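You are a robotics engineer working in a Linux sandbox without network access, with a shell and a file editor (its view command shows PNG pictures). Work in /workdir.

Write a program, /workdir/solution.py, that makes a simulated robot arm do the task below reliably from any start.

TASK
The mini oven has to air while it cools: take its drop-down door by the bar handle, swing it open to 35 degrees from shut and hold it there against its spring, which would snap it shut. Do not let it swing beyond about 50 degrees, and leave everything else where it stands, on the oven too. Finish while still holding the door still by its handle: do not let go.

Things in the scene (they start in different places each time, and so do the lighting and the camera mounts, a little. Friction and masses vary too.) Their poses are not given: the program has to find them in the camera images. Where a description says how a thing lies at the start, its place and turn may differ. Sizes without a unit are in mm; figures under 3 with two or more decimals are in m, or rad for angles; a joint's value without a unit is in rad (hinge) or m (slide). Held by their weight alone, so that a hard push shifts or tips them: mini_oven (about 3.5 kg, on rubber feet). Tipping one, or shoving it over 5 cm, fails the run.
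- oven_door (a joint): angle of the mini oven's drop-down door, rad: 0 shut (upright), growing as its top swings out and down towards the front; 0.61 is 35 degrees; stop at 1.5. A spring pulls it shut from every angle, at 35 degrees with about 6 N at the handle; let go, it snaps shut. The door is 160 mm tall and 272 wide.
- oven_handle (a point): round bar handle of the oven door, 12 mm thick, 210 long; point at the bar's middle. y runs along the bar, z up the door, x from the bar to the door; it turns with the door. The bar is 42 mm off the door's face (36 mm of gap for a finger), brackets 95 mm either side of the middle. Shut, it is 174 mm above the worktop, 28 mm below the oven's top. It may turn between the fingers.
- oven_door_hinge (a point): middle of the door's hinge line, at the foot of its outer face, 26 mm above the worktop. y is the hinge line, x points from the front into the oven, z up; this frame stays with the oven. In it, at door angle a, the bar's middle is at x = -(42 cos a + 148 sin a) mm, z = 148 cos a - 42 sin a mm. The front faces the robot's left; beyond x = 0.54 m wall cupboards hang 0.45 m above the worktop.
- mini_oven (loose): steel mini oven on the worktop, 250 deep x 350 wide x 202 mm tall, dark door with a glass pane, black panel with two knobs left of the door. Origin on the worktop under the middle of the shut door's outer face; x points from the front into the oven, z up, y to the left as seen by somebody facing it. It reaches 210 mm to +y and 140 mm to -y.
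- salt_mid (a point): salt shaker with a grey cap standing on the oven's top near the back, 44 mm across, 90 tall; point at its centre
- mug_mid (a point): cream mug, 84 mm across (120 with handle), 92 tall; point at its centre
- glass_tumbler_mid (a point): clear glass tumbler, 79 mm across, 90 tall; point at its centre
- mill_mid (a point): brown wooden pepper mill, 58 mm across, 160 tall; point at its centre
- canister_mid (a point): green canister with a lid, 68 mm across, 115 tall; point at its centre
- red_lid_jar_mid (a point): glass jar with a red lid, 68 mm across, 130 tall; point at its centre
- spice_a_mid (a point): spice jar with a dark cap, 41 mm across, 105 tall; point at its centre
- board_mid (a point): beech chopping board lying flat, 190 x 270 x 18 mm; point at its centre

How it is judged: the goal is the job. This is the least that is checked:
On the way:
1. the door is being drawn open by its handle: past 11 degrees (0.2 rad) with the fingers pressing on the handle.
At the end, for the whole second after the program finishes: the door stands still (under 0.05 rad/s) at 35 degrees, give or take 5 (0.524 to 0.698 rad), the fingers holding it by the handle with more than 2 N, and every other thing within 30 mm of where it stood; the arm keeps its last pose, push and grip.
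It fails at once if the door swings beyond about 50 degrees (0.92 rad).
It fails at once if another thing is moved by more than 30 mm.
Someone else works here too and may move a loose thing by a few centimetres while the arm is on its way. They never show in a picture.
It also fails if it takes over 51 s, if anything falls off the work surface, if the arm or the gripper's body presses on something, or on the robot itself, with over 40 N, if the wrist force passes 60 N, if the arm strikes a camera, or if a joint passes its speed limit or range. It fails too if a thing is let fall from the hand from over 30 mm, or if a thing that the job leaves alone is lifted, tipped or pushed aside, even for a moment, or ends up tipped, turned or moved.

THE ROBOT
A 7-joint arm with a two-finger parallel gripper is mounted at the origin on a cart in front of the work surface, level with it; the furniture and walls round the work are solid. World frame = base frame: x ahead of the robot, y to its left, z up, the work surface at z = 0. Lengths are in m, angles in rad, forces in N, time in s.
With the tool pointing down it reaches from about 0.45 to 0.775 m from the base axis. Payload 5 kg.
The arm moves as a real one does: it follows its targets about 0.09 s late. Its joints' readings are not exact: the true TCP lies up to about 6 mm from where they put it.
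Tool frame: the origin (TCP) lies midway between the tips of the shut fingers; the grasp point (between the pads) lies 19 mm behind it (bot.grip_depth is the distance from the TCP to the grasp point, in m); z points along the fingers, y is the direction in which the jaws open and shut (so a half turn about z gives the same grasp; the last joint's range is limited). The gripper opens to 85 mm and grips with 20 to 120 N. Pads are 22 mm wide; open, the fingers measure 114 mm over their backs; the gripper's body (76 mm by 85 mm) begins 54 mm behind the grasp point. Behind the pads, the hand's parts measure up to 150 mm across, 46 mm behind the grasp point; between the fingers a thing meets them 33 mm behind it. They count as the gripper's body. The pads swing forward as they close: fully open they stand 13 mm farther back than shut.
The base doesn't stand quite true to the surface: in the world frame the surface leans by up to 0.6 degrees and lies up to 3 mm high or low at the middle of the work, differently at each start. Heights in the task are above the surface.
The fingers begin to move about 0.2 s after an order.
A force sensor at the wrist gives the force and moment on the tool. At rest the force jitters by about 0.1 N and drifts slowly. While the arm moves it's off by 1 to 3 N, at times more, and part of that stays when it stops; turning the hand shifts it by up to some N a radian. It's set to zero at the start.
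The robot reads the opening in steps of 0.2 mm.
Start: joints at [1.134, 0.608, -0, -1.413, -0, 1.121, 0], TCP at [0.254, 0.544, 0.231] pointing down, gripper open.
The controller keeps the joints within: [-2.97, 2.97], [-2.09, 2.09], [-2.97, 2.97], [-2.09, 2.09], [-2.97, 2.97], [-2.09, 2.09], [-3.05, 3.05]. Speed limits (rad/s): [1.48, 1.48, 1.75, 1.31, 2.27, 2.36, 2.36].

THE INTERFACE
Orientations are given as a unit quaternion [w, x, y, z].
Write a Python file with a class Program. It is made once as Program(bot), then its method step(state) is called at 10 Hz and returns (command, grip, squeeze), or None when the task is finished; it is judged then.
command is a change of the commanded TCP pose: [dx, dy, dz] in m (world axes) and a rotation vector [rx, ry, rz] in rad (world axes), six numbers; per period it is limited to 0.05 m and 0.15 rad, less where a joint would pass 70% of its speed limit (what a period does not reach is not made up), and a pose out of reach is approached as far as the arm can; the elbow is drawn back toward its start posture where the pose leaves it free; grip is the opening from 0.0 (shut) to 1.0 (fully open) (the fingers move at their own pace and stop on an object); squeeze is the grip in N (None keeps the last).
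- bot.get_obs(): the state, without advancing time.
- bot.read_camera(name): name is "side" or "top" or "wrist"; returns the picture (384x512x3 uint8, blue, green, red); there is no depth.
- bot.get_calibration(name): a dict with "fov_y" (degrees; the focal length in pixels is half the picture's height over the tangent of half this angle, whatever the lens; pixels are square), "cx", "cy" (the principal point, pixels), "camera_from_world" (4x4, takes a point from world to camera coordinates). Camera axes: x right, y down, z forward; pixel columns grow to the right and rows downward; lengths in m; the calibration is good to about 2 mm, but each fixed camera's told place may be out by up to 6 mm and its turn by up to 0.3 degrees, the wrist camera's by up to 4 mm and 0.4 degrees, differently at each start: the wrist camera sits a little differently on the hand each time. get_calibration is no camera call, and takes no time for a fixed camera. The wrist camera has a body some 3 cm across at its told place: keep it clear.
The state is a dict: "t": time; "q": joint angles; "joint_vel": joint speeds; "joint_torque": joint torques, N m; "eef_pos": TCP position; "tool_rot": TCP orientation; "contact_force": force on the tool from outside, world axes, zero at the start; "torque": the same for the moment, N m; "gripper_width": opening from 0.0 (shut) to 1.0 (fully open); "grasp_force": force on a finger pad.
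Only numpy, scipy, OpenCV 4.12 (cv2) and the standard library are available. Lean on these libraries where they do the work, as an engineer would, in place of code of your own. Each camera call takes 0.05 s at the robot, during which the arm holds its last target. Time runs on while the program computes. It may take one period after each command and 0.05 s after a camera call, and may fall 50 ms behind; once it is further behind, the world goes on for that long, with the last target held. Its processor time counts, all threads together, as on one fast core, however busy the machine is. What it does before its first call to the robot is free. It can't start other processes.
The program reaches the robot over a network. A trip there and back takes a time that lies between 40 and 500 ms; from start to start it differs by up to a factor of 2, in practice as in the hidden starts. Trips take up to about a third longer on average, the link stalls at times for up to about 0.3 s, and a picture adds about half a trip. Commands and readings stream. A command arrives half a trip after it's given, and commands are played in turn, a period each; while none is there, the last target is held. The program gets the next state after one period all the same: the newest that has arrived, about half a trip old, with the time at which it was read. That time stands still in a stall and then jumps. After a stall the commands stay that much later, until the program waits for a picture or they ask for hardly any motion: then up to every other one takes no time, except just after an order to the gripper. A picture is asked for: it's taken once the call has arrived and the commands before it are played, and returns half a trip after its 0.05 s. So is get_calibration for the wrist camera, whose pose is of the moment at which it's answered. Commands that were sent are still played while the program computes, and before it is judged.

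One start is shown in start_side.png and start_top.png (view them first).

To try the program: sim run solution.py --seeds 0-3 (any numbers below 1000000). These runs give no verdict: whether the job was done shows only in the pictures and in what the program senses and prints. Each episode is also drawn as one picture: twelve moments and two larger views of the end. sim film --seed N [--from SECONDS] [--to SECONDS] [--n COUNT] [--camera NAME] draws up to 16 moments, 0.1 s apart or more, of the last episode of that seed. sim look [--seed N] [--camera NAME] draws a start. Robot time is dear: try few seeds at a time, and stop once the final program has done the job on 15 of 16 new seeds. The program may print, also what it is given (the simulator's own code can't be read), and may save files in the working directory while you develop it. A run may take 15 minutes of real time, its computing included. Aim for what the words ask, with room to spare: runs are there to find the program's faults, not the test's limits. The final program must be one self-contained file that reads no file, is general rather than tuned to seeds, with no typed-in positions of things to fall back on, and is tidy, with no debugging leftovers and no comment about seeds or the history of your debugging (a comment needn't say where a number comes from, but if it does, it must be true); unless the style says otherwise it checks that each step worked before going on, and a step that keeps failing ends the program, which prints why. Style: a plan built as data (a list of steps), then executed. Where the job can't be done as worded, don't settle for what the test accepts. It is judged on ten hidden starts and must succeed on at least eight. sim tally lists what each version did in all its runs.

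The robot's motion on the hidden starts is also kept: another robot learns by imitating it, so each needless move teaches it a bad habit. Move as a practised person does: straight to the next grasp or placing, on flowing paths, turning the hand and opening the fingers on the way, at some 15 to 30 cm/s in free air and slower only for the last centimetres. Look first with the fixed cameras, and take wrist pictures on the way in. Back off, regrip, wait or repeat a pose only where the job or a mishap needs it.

View /workdir/start_side.png

View /workdir/start_top.png

```bash
cd /workdir; ls -la; sim --help; sim run --help; sim look --help; sim film --help; nproc; python3 -V
```

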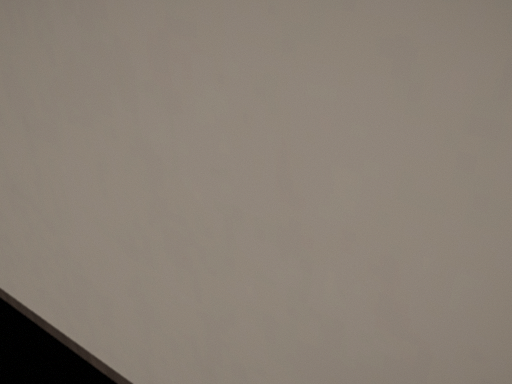

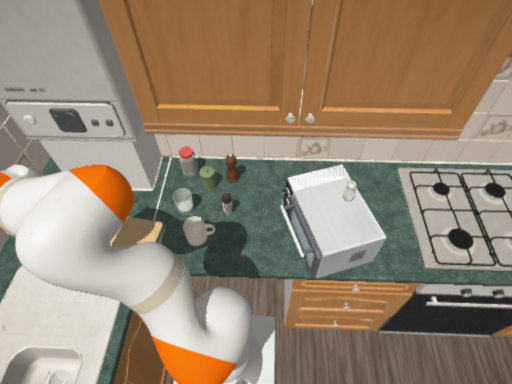

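```text
total 472
drwxr-xr-x  3 agent agent   4096 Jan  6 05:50 .
drwxr-xr-x 23 root  root    4096 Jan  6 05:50 ..
drwxr-xr-x  2 agent agent   4096 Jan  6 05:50 pics
-rw-r--r--  1 agent agent 224423 Jan  1  1970 start_side.png
-rw-r--r--  1 agent agent 242864 Jan  1  1970 start_top.png
usage: sim [-h] {run,look,film,tally} ...

positional arguments:
  {run,look,film,tally}

options:
  -h, --help            show this help message and exit
usage: sim run [-h] [--seeds SEEDS] [--film] program

positional arguments:
  program

options:
  -h, --help     show this help message and exit
  --seeds SEEDS
  --film
usage: sim look [-h] [--seed SEED] [--camera CAMERA]

options:
  -h, --help       show this help message and exit
  --seed SEED
  --camera CAMERA
usage: sim film [-h] [--seed SEED] [--from START] [--to STOP] [--n N]
                [--camera CAMERA]

options:
  -h, --help       show this help message and exit
  --seed SEED
  --from START
  --to STOP
  --n N
  --camera CAMERA
4
Python 3.13.15
```

```bash
cd /workdir; for s in 0 1 2; do for c in top side wrist; do sim look --seed $s --camera $c; done; done; ls pics; sim tally
```

```text
picture: /workdir/pics/look_1.png
picture: /workdir/pics/look_2.png
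picture: /workdir/pics/look_3.png
picture: /workdir/pics/look_4.png
picture: /workdir/pics/look_5.png
picture: /workdir/pics/look_6.png
picture: /workdir/pics/look_7.png
picture: /workdir/pics/look_8.png
picture: /workdir/pics/look_9.png
look_1.png
look_2.png
look_3.png
look_4.png
look_5.png
look_6.png
look_7.png
look_8.png
look_9.png
no runs yet
```

```bash
cd /workdir; python3 -c "
import cv2,numpy as np
im=[cv2.imread(f'pics/look_{i}.png') for i in range(1,10)]
print([i.shape for i in im])
cv2.imwrite('m.png',np.vstack([np.hstack(im[3*i:3*i+3]) for i in range(3)]))"
```

View /workdir/m.png

```text
[(384, 512, 3), (384, 512, 3), (384, 512, 3), (384, 512, 3), (384, 512, 3), (384, 512, 3), (384, 512, 3), (384, 512, 3), (384, 512, 3)]
```

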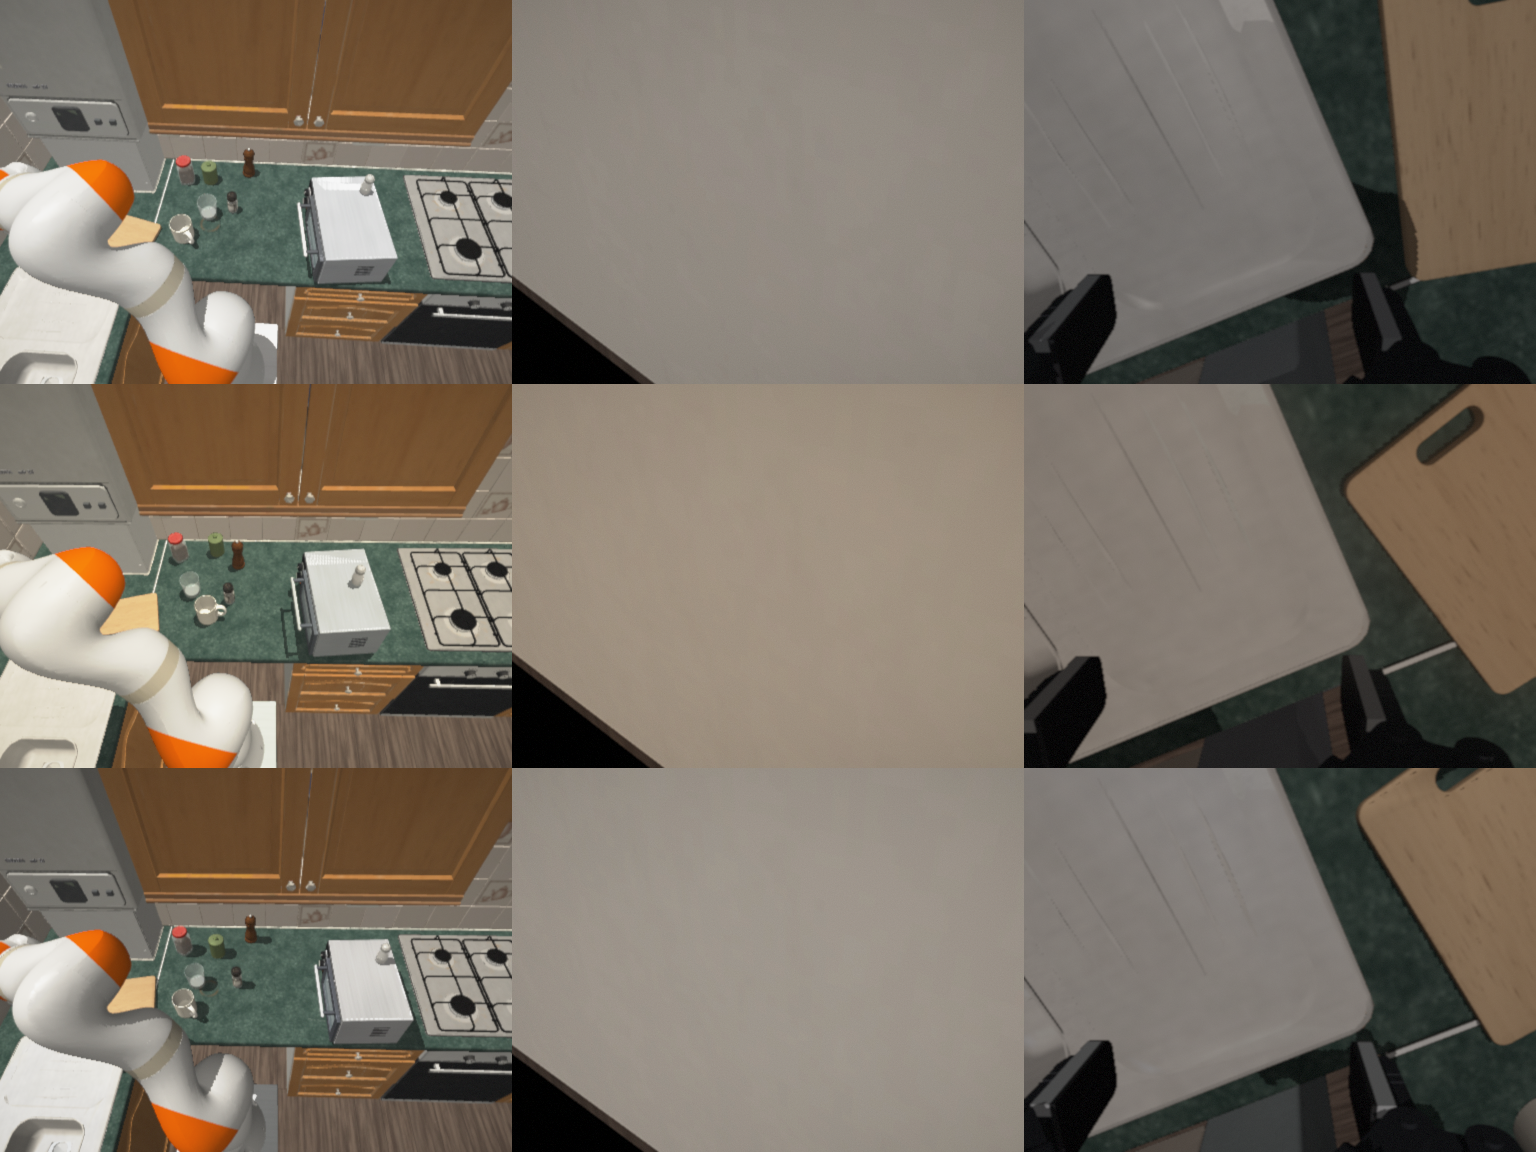

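```bash
cd /workdir; mkdir -p d; cat > probe.py <<'E'
import numpy as np, cv2, pickle, time, os
class Program:
    def __init__(s, bot):
        s.bot=bot
    def step(s, st):
        b=s.bot
        d={'st':st}
        for c in ['top','wrist','side']:
            d[c]=(b.read_camera(c), b.get_calibration(c))
            print(c, d[c][1], b.get_obs()['t'])
        print(st, b.grip_depth, [a for a in dir(b) if a[0]!='_'])
        n=len(os.listdir('/workdir/d'))
        pickle.dump(d,open(f'/workdir/d/p{n}_{time.time_ns()}.pkl','wb'))
        return None
E
sim run probe.py --seeds 0-1; ls d
```

```text
seed 0: ran (2.19 s)
  peaks (forces smoothed over 0.04 s; joint_speed as a share of its limit): {'wrist_N': 0.04, 'joint_speed': 0.0}
  printed:
    top {'fov_y': 59.34737161051052, 'cx': 258.3536507273371, 'cy': 188.92072840779187, 'camera_from_world': array([[ 0.05200182, -0.99864533, -0.00182016, -0.10320203],
           [-0.78095594, -0.03953011, -0.62333393,  0.5762413 ],
           [ 0.62241757,  0.03383597, -0.78195364,  1.0650082 ],
           [ 0.        ,  0.        ,  0.        ,  1.        ]])} 0.175
    wrist {'fov_y': 50.1152377401999, 'cx': 260.7320102216443, 'cy': 187.4534886817994, 'camera_from_world': array([[ 9.06404163e-01, -4.22410848e-01,  7.54370911e-04,
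            -2.10007984e-02],
           [-4.01017301e-01, -8.59934256e-01,  3.15750217e-01,
             5.28353532e-01],
           [-1.32727607e-01, -2.86499826e-01, -9.48842048e-01,
             5.70462136e-01],
           [ 0.00000000e+00,  0.00000000e+00,  0.00000000e+00,
             1.00000000e+00]])} 0.5583
    side {'fov_y': 40.23575911569264, 'cx': 260.3160496530477, 'cy': 186.7132722962656, 'camera_from_world': array([[-0.61502069,  0.78848634, -0.00623336,  0.44112555],
           [ 0.41207406,  0.31465855, -0.85509354, -0.06788542],
           [-0.67226819, -0.52846882, -0.51843628,  2.47706354],
           [ 0.        ,  0.        ,  0.        ,  1.        ]])} 0.825
    {'t': 0.0, 'q': array([ 1.13399847e+00,  6.07799449e-01,  2.82733303e-06, -1.41319916e+00,
           -4.00839628e-08,  1.12059599e+00,  2.81325591e-06]), 'joint_vel': array([-0.00328744, -0.001653  , -0.00278011, -0.00016922,  0.00158101,
            0.00571787,  0.00053213]), 'joint_torque': array([-1.60529631e-01, -5.86834178e+01, -5.80303586e-01,  2.37752605e+01,
           -6.48369460e-01,  1.76136064e-02,  6.23593754e-03]), 'eef_pos': array([0.2538181 , 0.54365751, 0.23132173]), 'tool_rot': array([-1.41228070e-07,  8.43516619e-01,  5.37103075e-01, -1.24764849e-06]), 'contact_force': array([0., 0., 0.]), 'torque': array([-0.00446669, -0.00288922, -0.00671861]), 'grasp_force': 0.0, 'gripper_width': 1.0009953161592504} 0.0187 ['PlanningError', 'get_calibration', 'get_obs', 'grip_depth', 'read_camera']
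seed 1: ran (2.33 s)
  peaks (forces smoothed over 0.04 s; joint_speed as a share of its limit): {'wrist_N': 0.02, 'joint_speed': 0.0}
  printed:
    top {'fov_y': 59.34737161051052, 'cx': 258.3536507273371, 'cy': 188.92072840779187, 'camera_from_world': array([[ 0.02276026, -0.9996307 , -0.01484705, -0.09748743],
           [-0.79992651, -0.00930135, -0.60002589,  0.55517301],
           [ 0.5996662 ,  0.02553329, -0.7998428 ,  1.07460589],
           [ 0.        ,  0.        ,  0.        ,  1.        ]])} 0.2083
    wrist {'fov_y': 50.1152377401999, 'cx': 260.7320102216443, 'cy': 187.4534886817994, 'camera_from_world': array([[ 9.06404047e-01, -4.22411096e-01,  7.54372885e-04,
            -2.10030312e-02],
           [-4.01017495e-01, -8.59934055e-01,  3.15750518e-01,
             5.28353265e-01],
           [-1.32727811e-01, -2.86500064e-01, -9.48841948e-01,
             5.70461339e-01],
           [ 0.00000000e+00,  0.00000000e+00,  0.00000000e+00,
             1.00000000e+00]])} 0.7
    side {'fov_y': 40.23575911569264, 'cx': 260.3160496530477, 'cy': 186.7132722962656, 'camera_from_world': array([[-0.61435833,  0.7890183 , -0.00373746,  0.4433553 ],
           [ 0.41091443,  0.315902  , -0.85519311, -0.07978936],
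           [-0.67358234, -0.52693078, -0.51829603,  2.50449404],
           [ 0.        ,  0.        ,  0.        ,  1.        ]])} 0.9667
    {'t': 0.0, 'q': array([ 1.13400022e+00,  6.07801093e-01,  3.21911784e-07, -1.41320090e+00,
            3.62953516e-07,  1.12060107e+00, -8.29017718e-07]), 'joint_vel': array([-0.00272498, -0.00018124,  0.00341075,  0.00229693,  0.0022735 ,
            0.00173781,  0.00133741]), 'joint_torque': array([-4.42090270e-01, -5.83648450e+01, -7.04463394e-01,  2.39135475e+01,
           -6.56851498e-01, -4.92630427e-03,  6.20861884e-03]), 'eef_pos': array([0.25381726, 0.54365508, 0.23132012]), 'tool_rot': array([ 2.57921459e-06,  8.43515769e-01,  5.37104410e-01, -4.52597764e-06]), 'contact_force': array([0., 0., 0.]), 'torque': array([ 0.00662999, -0.01516911,  0.00448793]), 'grasp_force': 0.0, 'gripper_width': 1.0009953161592504} 0.0187 ['PlanningError', 'get_calibration', 'get_obs', 'grip_depth', 'read_camera']
2 run
p0_1799214710818002094.pkl
p1_1799214711495461505.pkl
```

```bash
cd /workdir; cat > v.py <<'E'
import pickle,glob,cv2,numpy as np
from scipy.spatial.transform import Rotation as R
np.set_printoptions(precision=4,suppress=True)
ims=[]
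for f in sorted(glob.glob('d/p*')):
    d=pickle.load(open(f,'rb'))
    for c in ['top','wrist','side']:
        T=np.linalg.inv(d[c][1]['camera_from_world']);print(c,T[:3,3])
    T=np.linalg.inv(d['wrist'][1]['camera_from_world'])
    st=d['st'];W=np.eye(4);W[:3,:3]=R.from_quat(st['tool_rot'],scalar_first=True).as_matrix();W[:3,3]=st['eef_pos']
    print(W,np.linalg.inv(W)@T)
    ims.append(cv2.resize(d['top'][0][140:310,260:430],None,fx=5,fy=5,interpolation=cv2.INTER_CUBIC))
cv2.imwrite('m.png',np.hstack(ims))
E
python3 v.py; for s in $(seq 3 18); do sim look --seed $s --camera top >/dev/null; done;  python3 -c "
import cv2,numpy as np
im=[cv2.imread(f'pics/look_{i}.png')[120:320,130:490] for i in range(10,26)]
cv2.imwrite('m2.png',cv2.resize(np.vstack([np.hstack(im[4*i:4*i+4]) for i in range(4)]),None,fx=1.3,fy=1.3))"
```

View /workdir/m.png

View /workdir/m2.png

```text
top [-0.1981 -0.1197  1.1912]
wrist [0.3066 0.6089 0.3745]
side [1.9921 0.9951 1.2315]
[[ 0.423   0.9061 -0.      0.2538]
 [ 0.9061 -0.423  -0.      0.5437]
 [-0.     -0.     -1.      0.2313]
 [ 0.      0.      0.      1.    ]] [[ 0.0007 -0.9488 -0.3157  0.0815]
 [ 1.      0.0004  0.0009  0.0202]
 [-0.0008 -0.3157  0.9488 -0.1431]
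 [ 0.      0.      0.      1.    ]]
top [-0.2075 -0.1163  1.1918]
wrist [0.3066 0.6089 0.3745]
side [1.9645 0.9826 1.2289]
[[ 0.423   0.9061 -0.      0.2538]
 [ 0.9061 -0.423  -0.      0.5437]
 [-0.     -0.     -1.      0.2313]
 [ 0.      0.      0.      1.    ]] [[ 0.0007 -0.9488 -0.3157  0.0815]
 [ 1.      0.0004  0.0009  0.0202]
 [-0.0008 -0.3157  0.9488 -0.1431]
 [ 0.      0.      0.      1.    ]]
```

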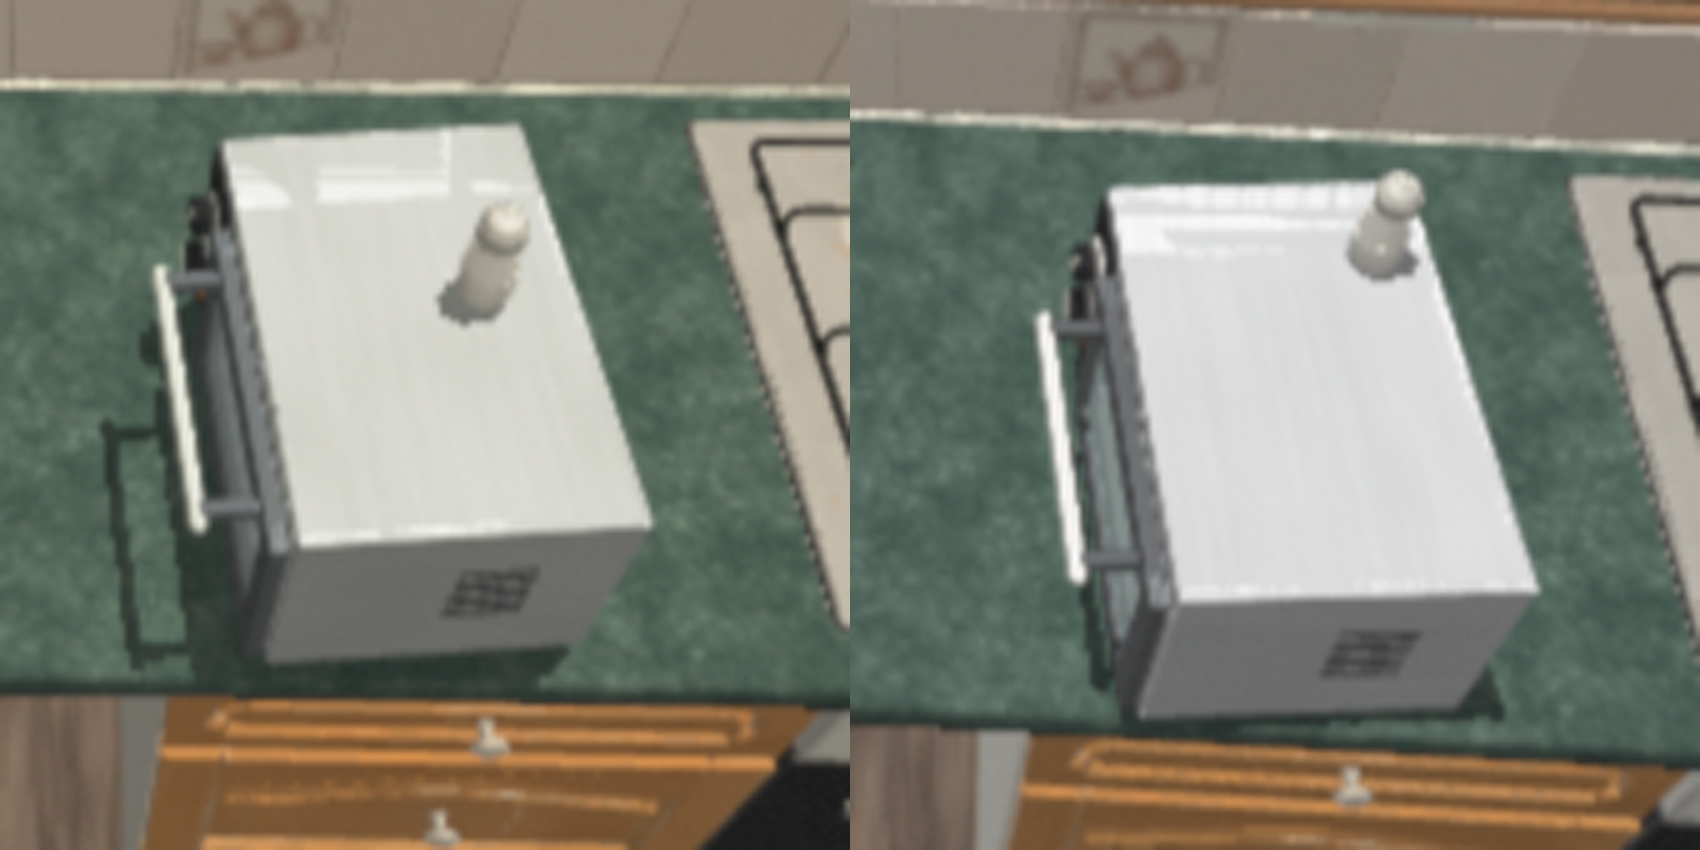

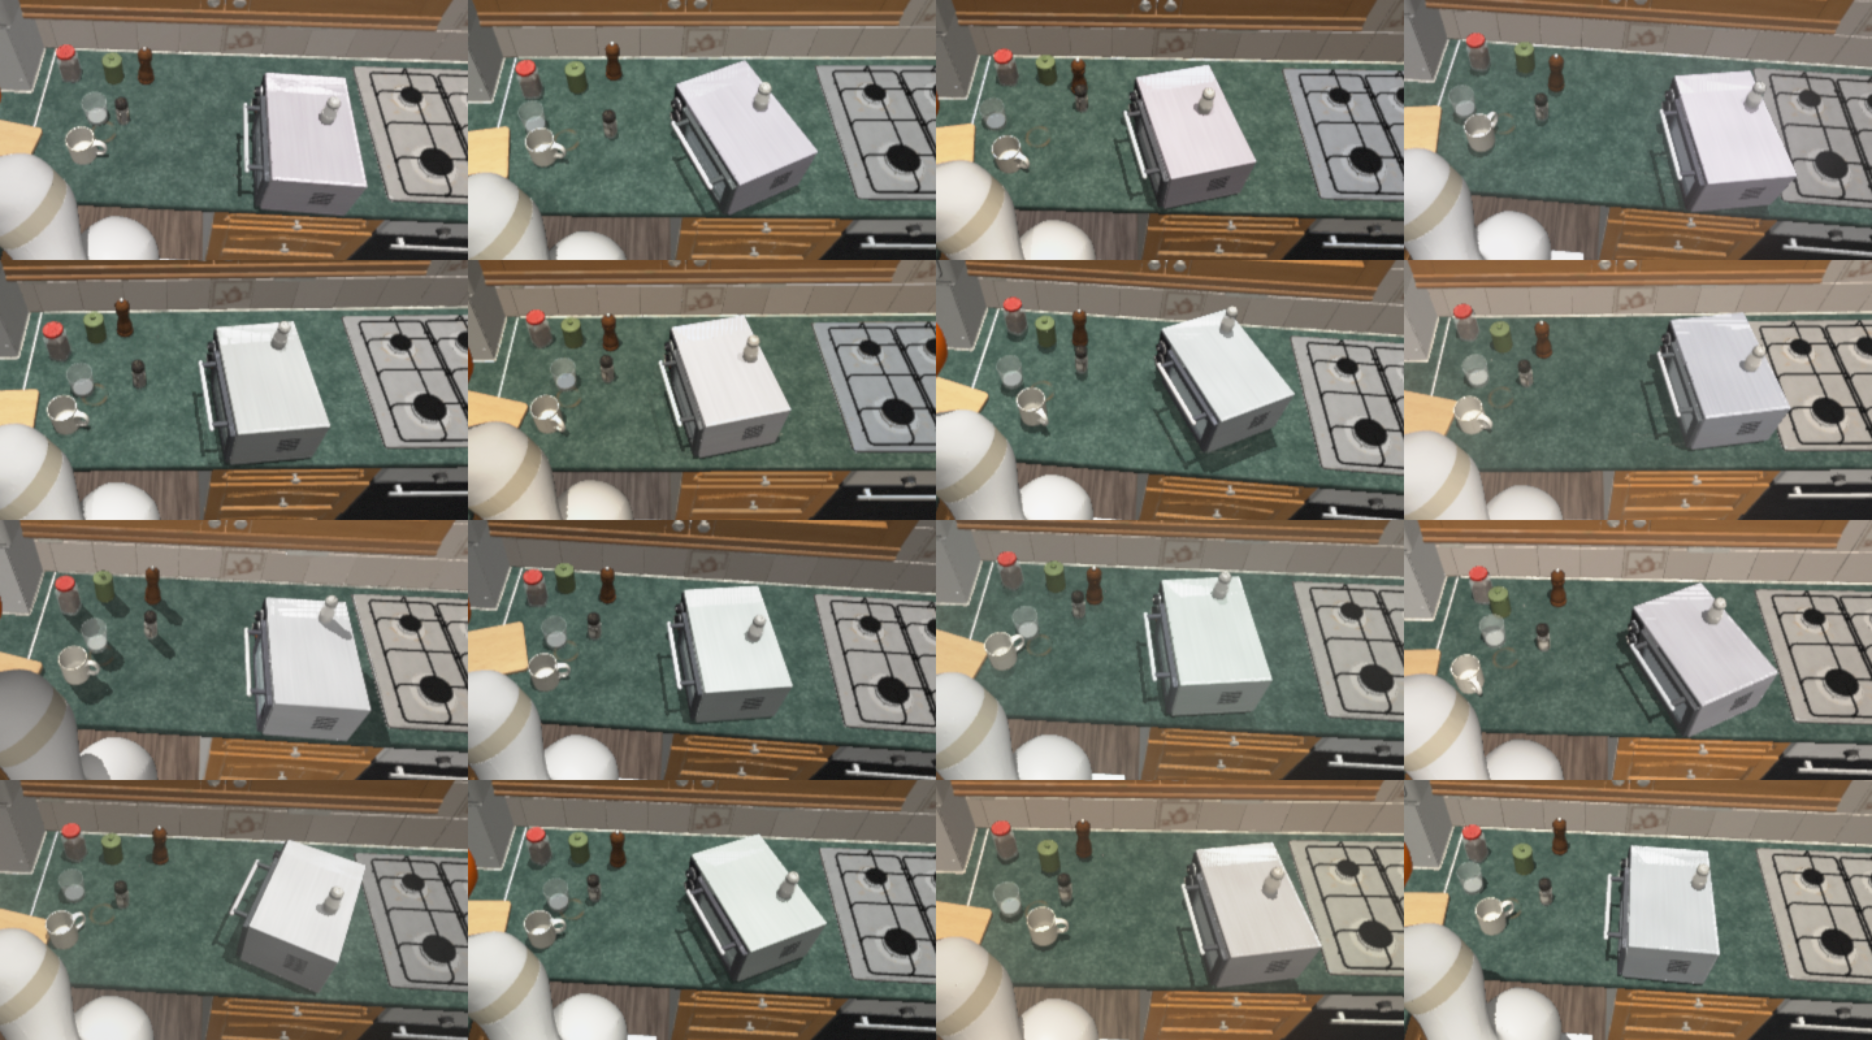

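```bash
cd /workdir; rm d/*; cat > probe.py <<'E'
import numpy as np, pickle, time
class Program:
    def __init__(s, bot):
        s.bot=bot
    def step(s, st):
        b=s.bot
        n=time.time_ns()
        pickle.dump((b.read_camera('top'), b.get_calibration('top')),open(f'/workdir/d/top_{n}.pkl','wb'))
        print(n)
        return None
E
sim run probe.py --seeds 0-19 > log.txt; python3 - <<'E'
import re,os
t=open('log.txt').read()
for s,n in re.findall(r'seed (\d+):.*?printed:\s+(\d+)',t,re.S): os.rename(f'd/top_{n}.pkl',f'd/top{int(s):03d}.pkl')
E
ls d; cat > v.py <<'E'
import pickle,glob,cv2,numpy as np
ims=[]
for s,z in [(0,.202),(15,.202),(4,.202),(0,0)]:
    im,c=pickle.load(open(f'd/top{s:03d}.pkl','rb'))
    f=192/np.tan(np.radians(c['fov_y'])/2);T=c['camera_from_world']
    if z: X,Y=np.meshgrid(np.arange(.85,.25,-.001),np.arange(0,-.65,-.001),indexing='ij')
    else: X,Y=np.meshgrid(np.arange(1.2,0,-.002),np.arange(.65,-.65,-.002),indexing='ij')
    X=X[:600,:650];Y=Y[:600,:650]
    P=np.stack([X,Y,X*0+z],-1)@T[:3,:3].T+T[:3,3]
    o=cv2.remap(im,np.float32(f*P[...,0]/P[...,2]+c['cx']),np.float32(f*P[...,1]/P[...,2]+c['cy']),cv2.INTER_CUBIC)
    o[::100]=(0,255,255);o[:,::100]=(0,255,255)
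    ims.append(o)
cv2.imwrite('m.png',np.vstack([np.hstack(ims[:2]),np.hstack(ims[2:])]))
E
python3 v.py
```

View /workdir/m.png

```text
top000.pkl
top001.pkl
top002.pkl
top003.pkl
top004.pkl
top005.pkl
top006.pkl
top007.pkl
top008.pkl
top009.pkl
top010.pkl
top011.pkl
top012.pkl
top013.pkl
top014.pkl
top015.pkl
top016.pkl
top017.pkl
top018.pkl
top019.pkl
```

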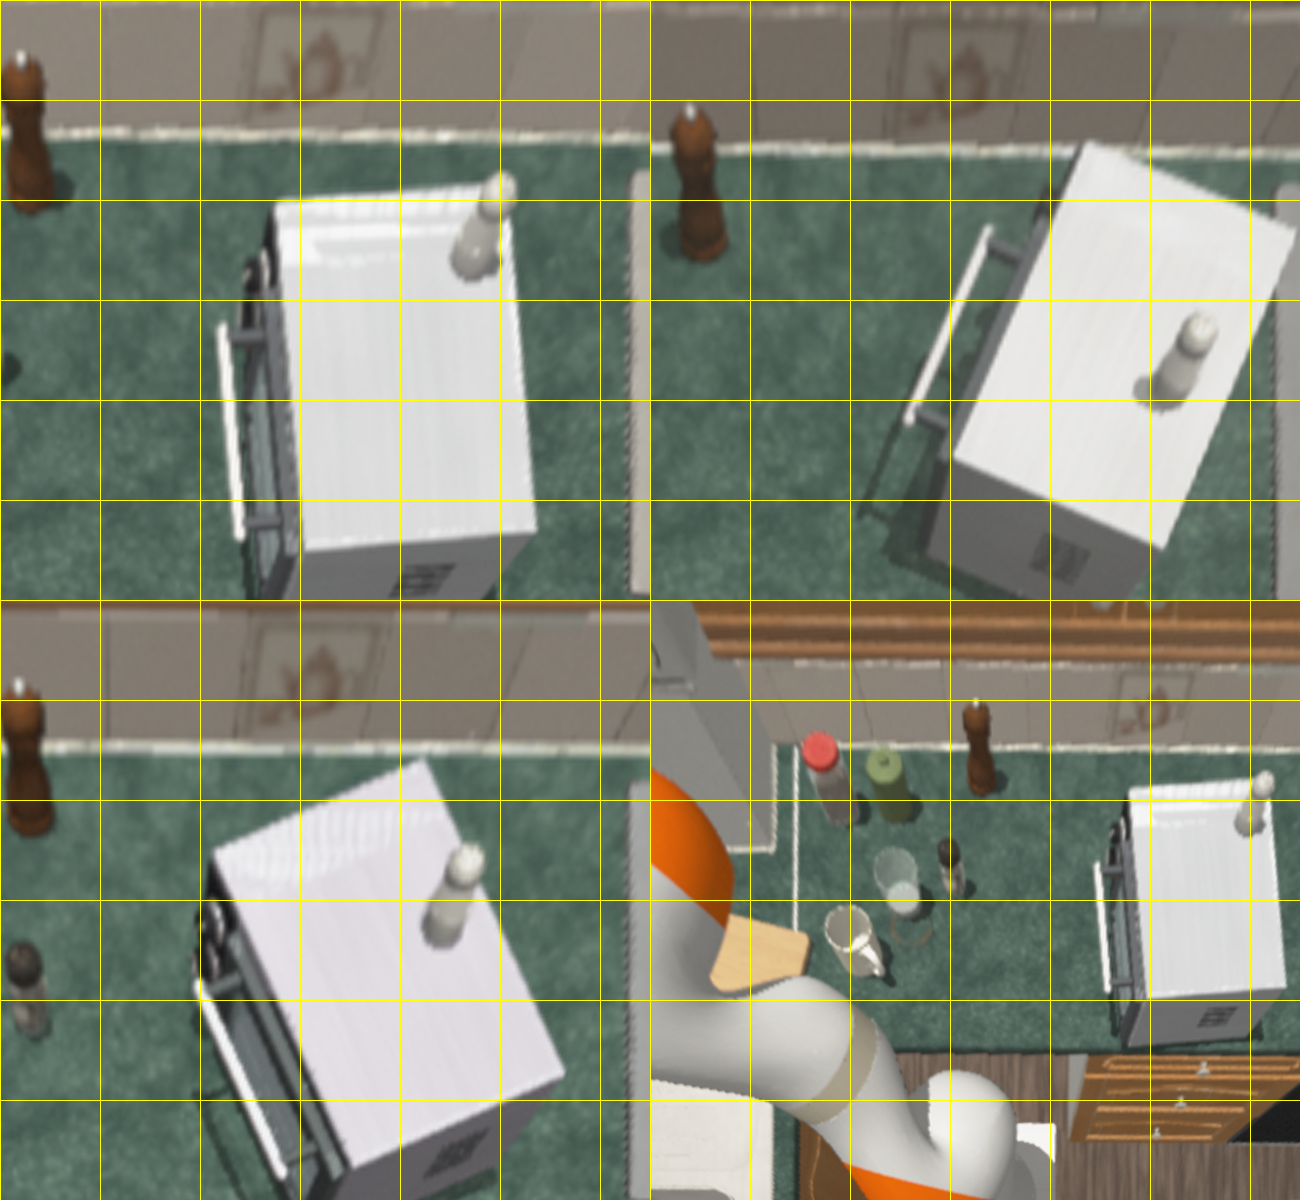

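```bash
cd /workdir; cat > t1.py <<'E'
import pickle,glob,cv2,numpy as np,time
from scipy.optimize import least_squares
from scipy.ndimage import map_coordinates, gaussian_filter1d
np.set_printoptions(precision=4,suppress=True,linewidth=150)
def proj(c,P,k=0):
    f=192/np.tan(np.radians(c['fov_y'])/2);T=c['camera_from_world']
    P=P@T[:3,:3].T+T[:3,3];n=P[...,:2]/P[...,2:]
    n=n*(1+k*(n**2).sum(-1,keepdims=True))
    return f*n+[c['cx'],c['cy']]
def Rz(a): return np.array([[np.cos(a),-np.sin(a),0],[np.sin(a),np.cos(a),0],[0,0,1]])
def rect(x0,x1,y0,y1): return np.array([[x0,y0,.202],[x1,y0,.202],[x1,y1,.202],[x0,y1,.202]])
def coarse(im,c):
    g=im.min(2).astype(np.float32);s=.005
    X,Y=np.meshgrid(np.arange(.05,1.0,s),np.arange(-.85,.25,s))
    uv=proj(c,np.stack([X,Y,X*0+.202],-1)).astype(np.float32)
    o=cv2.remap(g,uv,None,cv2.INTER_LINEAR)
    best=(-1,)
    n=52
    for a in np.radians(np.arange(-135,-44,3)):
        u,v=np.meshgrid(*[np.arange(-n,n+1)*s]*2)
        lx=u*np.cos(a)+v*np.sin(a);ly=-u*np.sin(a)+v*np.cos(a)
        d=np.maximum(abs(lx)-.117,abs(ly)-.175)
        k=(np.clip(-d/s,-1,1)*(abs(d)<.02)).astype(np.float32)
        k[k!=0]-=k[k!=0].mean()
        r=cv2.matchTemplate(o,k/k[k>0].sum(),cv2.TM_CCORR)
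        _,m,_,(i,j)=cv2.minMaxLoc(r)
        if m>best[0]: best=(m,X[j+n,i+n],Y[j+n,i+n],a)
    m,x,y,a=best
    p=np.array([x,y,0])-Rz(a)@[.133,.035,0]
    return m,np.array([p[0],p[1],a])
def meas(im,c,pose):
    g=im.min(2).astype(np.float32)
    C=rect(.016,.25,-.14,.21)@Rz(pose[2]).T+[pose[0],pose[1],0]
    out=[]
    segs=[(C[i],C[(i+1)%4]) for i in range(4)]+[tuple(np.array([[-.042,.1,.174],[-.042,-.1,.174]])@Rz(pose[2]).T+[pose[0],pose[1],0])]
    for i,(A,B) in enumerate(segs):
        P=A+np.linspace(.08,.92,20)[:,None]*(B-A);d=(B-A)/np.linalg.norm(B-A);nn=np.cross([0,0,1],d)
        o=np.arange(-.02,.02,.0005)
        uv=proj(c,P[:,None]+o[:,None]*nn)
        pr=map_coordinates(g,[uv[...,1],uv[...,0]],order=1)
        r=gaussian_filter1d(pr,4,order=1) if i<4 else -gaussian_filter1d(pr,8,order=2)
        out.append(P+o[r.argmax(1)][:,None]*nn)
    return out
if __name__=='__main__':
  for f in sorted(glob.glob('d/top*')):
    im,c=pickle.load(open(f,'rb'));t=time.time()
    m,p=coarse(im,c);t=time.time()-t
    E=meas(im,c,p)
    def res(v):
        L=[(e-[v[0],v[1],0])@Rz(v[2]) for e in E]
        return np.r_[L[0][:,1]+v[3]-.035,L[1][:,0]-v[4],L[2][:,1]-v[3]-.035,L[3][:,0]-v[5],L[4][:,0]+.042]
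    r=least_squares(res,[*p,.175,.25,.016],loss='cauchy',f_scale=.001)
    v=r.x;h=Rz(v[2])@[-.042,0,0]+[v[0],v[1],0]
    print(f,round(m),round(t,2),v[:3]-p,'bar',h[:2],round(np.degrees(v[2])+90,1),v[3:],(abs(r.fun)<.002).mean())
E
OMP_NUM_THREADS=1 python3 t1.py
```

```text
d/top000.pkl 119 0.38 [-0.0049 -0.0023  0.0324] bar [ 0.4346 -0.2345] 4.9 [0.1756 0.2491 0.0155] 0.98
d/top001.pkl 107 0.38 [ 0.0033 -0.0023 -0.0184] bar [ 0.4359 -0.2218] 4.9 [0.1732 0.2471 0.0157] 1.0
d/top002.pkl 113 0.39 [-0.0056 -0.0004  0.0365] bar [ 0.4379 -0.3054] 2.1 [0.1753 0.2487 0.0153] 0.97
d/top003.pkl 121 0.39 [-0.0035 -0.0016  0.016 ] bar [ 0.4351 -0.305 ] -2.1 [0.1759 0.2475 0.0153] 1.0
d/top004.pkl 120 0.38 [ 0.0034 -0.0001 -0.0002] bar [ 0.3853 -0.2444] 24.0 [0.1737 0.2476 0.014 ] 0.98
d/top005.pkl 124 0.38 [-0.0025 -0.0042  0.0307] bar [ 0.4106 -0.1806] 13.8 [0.1739 0.2454 0.0148] 0.99
d/top006.pkl 100 0.38 [ 0.0008 -0.0009 -0.0238] bar [ 0.4161 -0.3768] 10.6 [0.1756 0.2495 0.015 ] 0.92
d/top007.pkl 122 0.38 [ 0.0024  0.0022 -0.0233] bar [ 0.4303 -0.2074] 4.7 [0.1769 0.2481 0.0155] 0.97
d/top008.pkl 120 0.38 [-0.0001  0.0009  0.0031] bar [ 0.4442 -0.1902] 12.2 [0.1751 0.249  0.015 ] 0.93
d/top009.pkl 120 0.39 [ 0.0018 -0.0033 -0.0073] bar [ 0.4664 -0.2831] 26.6 [0.1744 0.2486 0.0137] 0.97
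d/top010.pkl 77 0.39 [-0.0007 -0.0048  0.017 ] bar [ 0.4755 -0.3795] 7.0 [0.1743 0.2456 0.0147] 0.79
d/top011.pkl 118 0.38 [ 0.0003 -0.0015 -0.0162] bar [ 0.426  -0.3065] -0.9 [0.1736 0.2483 0.0149] 0.96
d/top012.pkl 134 0.39 [ 0.0031 -0.0011 -0.001 ] bar [ 0.4462 -0.2087] 8.9 [0.1769 0.2488 0.0151] 0.99
d/top013.pkl 118 0.38 [-0.0007 -0.0029  0.0132] bar [ 0.4556 -0.2126] 6.8 [0.1758 0.2495 0.0158] 0.96
d/top014.pkl 104 0.38 [ 0.0029 -0.0005 -0.0149] bar [ 0.3828 -0.2952] 26.1 [0.1752 0.2494 0.0137] 0.97
d/top015.pkl 115 0.38 [-0.0015 -0.0003  0.0161] bar [ 0.5421 -0.301 ] -23.1 [0.1731 0.2475 0.0171] 0.97
d/top016.pkl 125 0.39 [-0.0011 -0.0029  0.0137] bar [ 0.4153 -0.2825] 24.8 [0.1759 0.2509 0.0139] 0.95
d/top017.pkl 93 0.39 [ 0.0042  0.0002 -0.0106] bar [ 0.4127 -0.3223] 8.4 [0.174  0.2455 0.015 ] 1.0
d/top018.pkl 118 0.38 [ 0.0002 -0.0039  0.0148] bar [ 0.4538 -0.1822] -2.2 [0.1752 0.2472 0.016 ] 0.97
d/top019.pkl 121 0.38 [ 0.0004 -0.0028  0.0201] bar [ 0.4446 -0.2378] 1.2 [0.1758 0.2464 0.0156] 0.99
```

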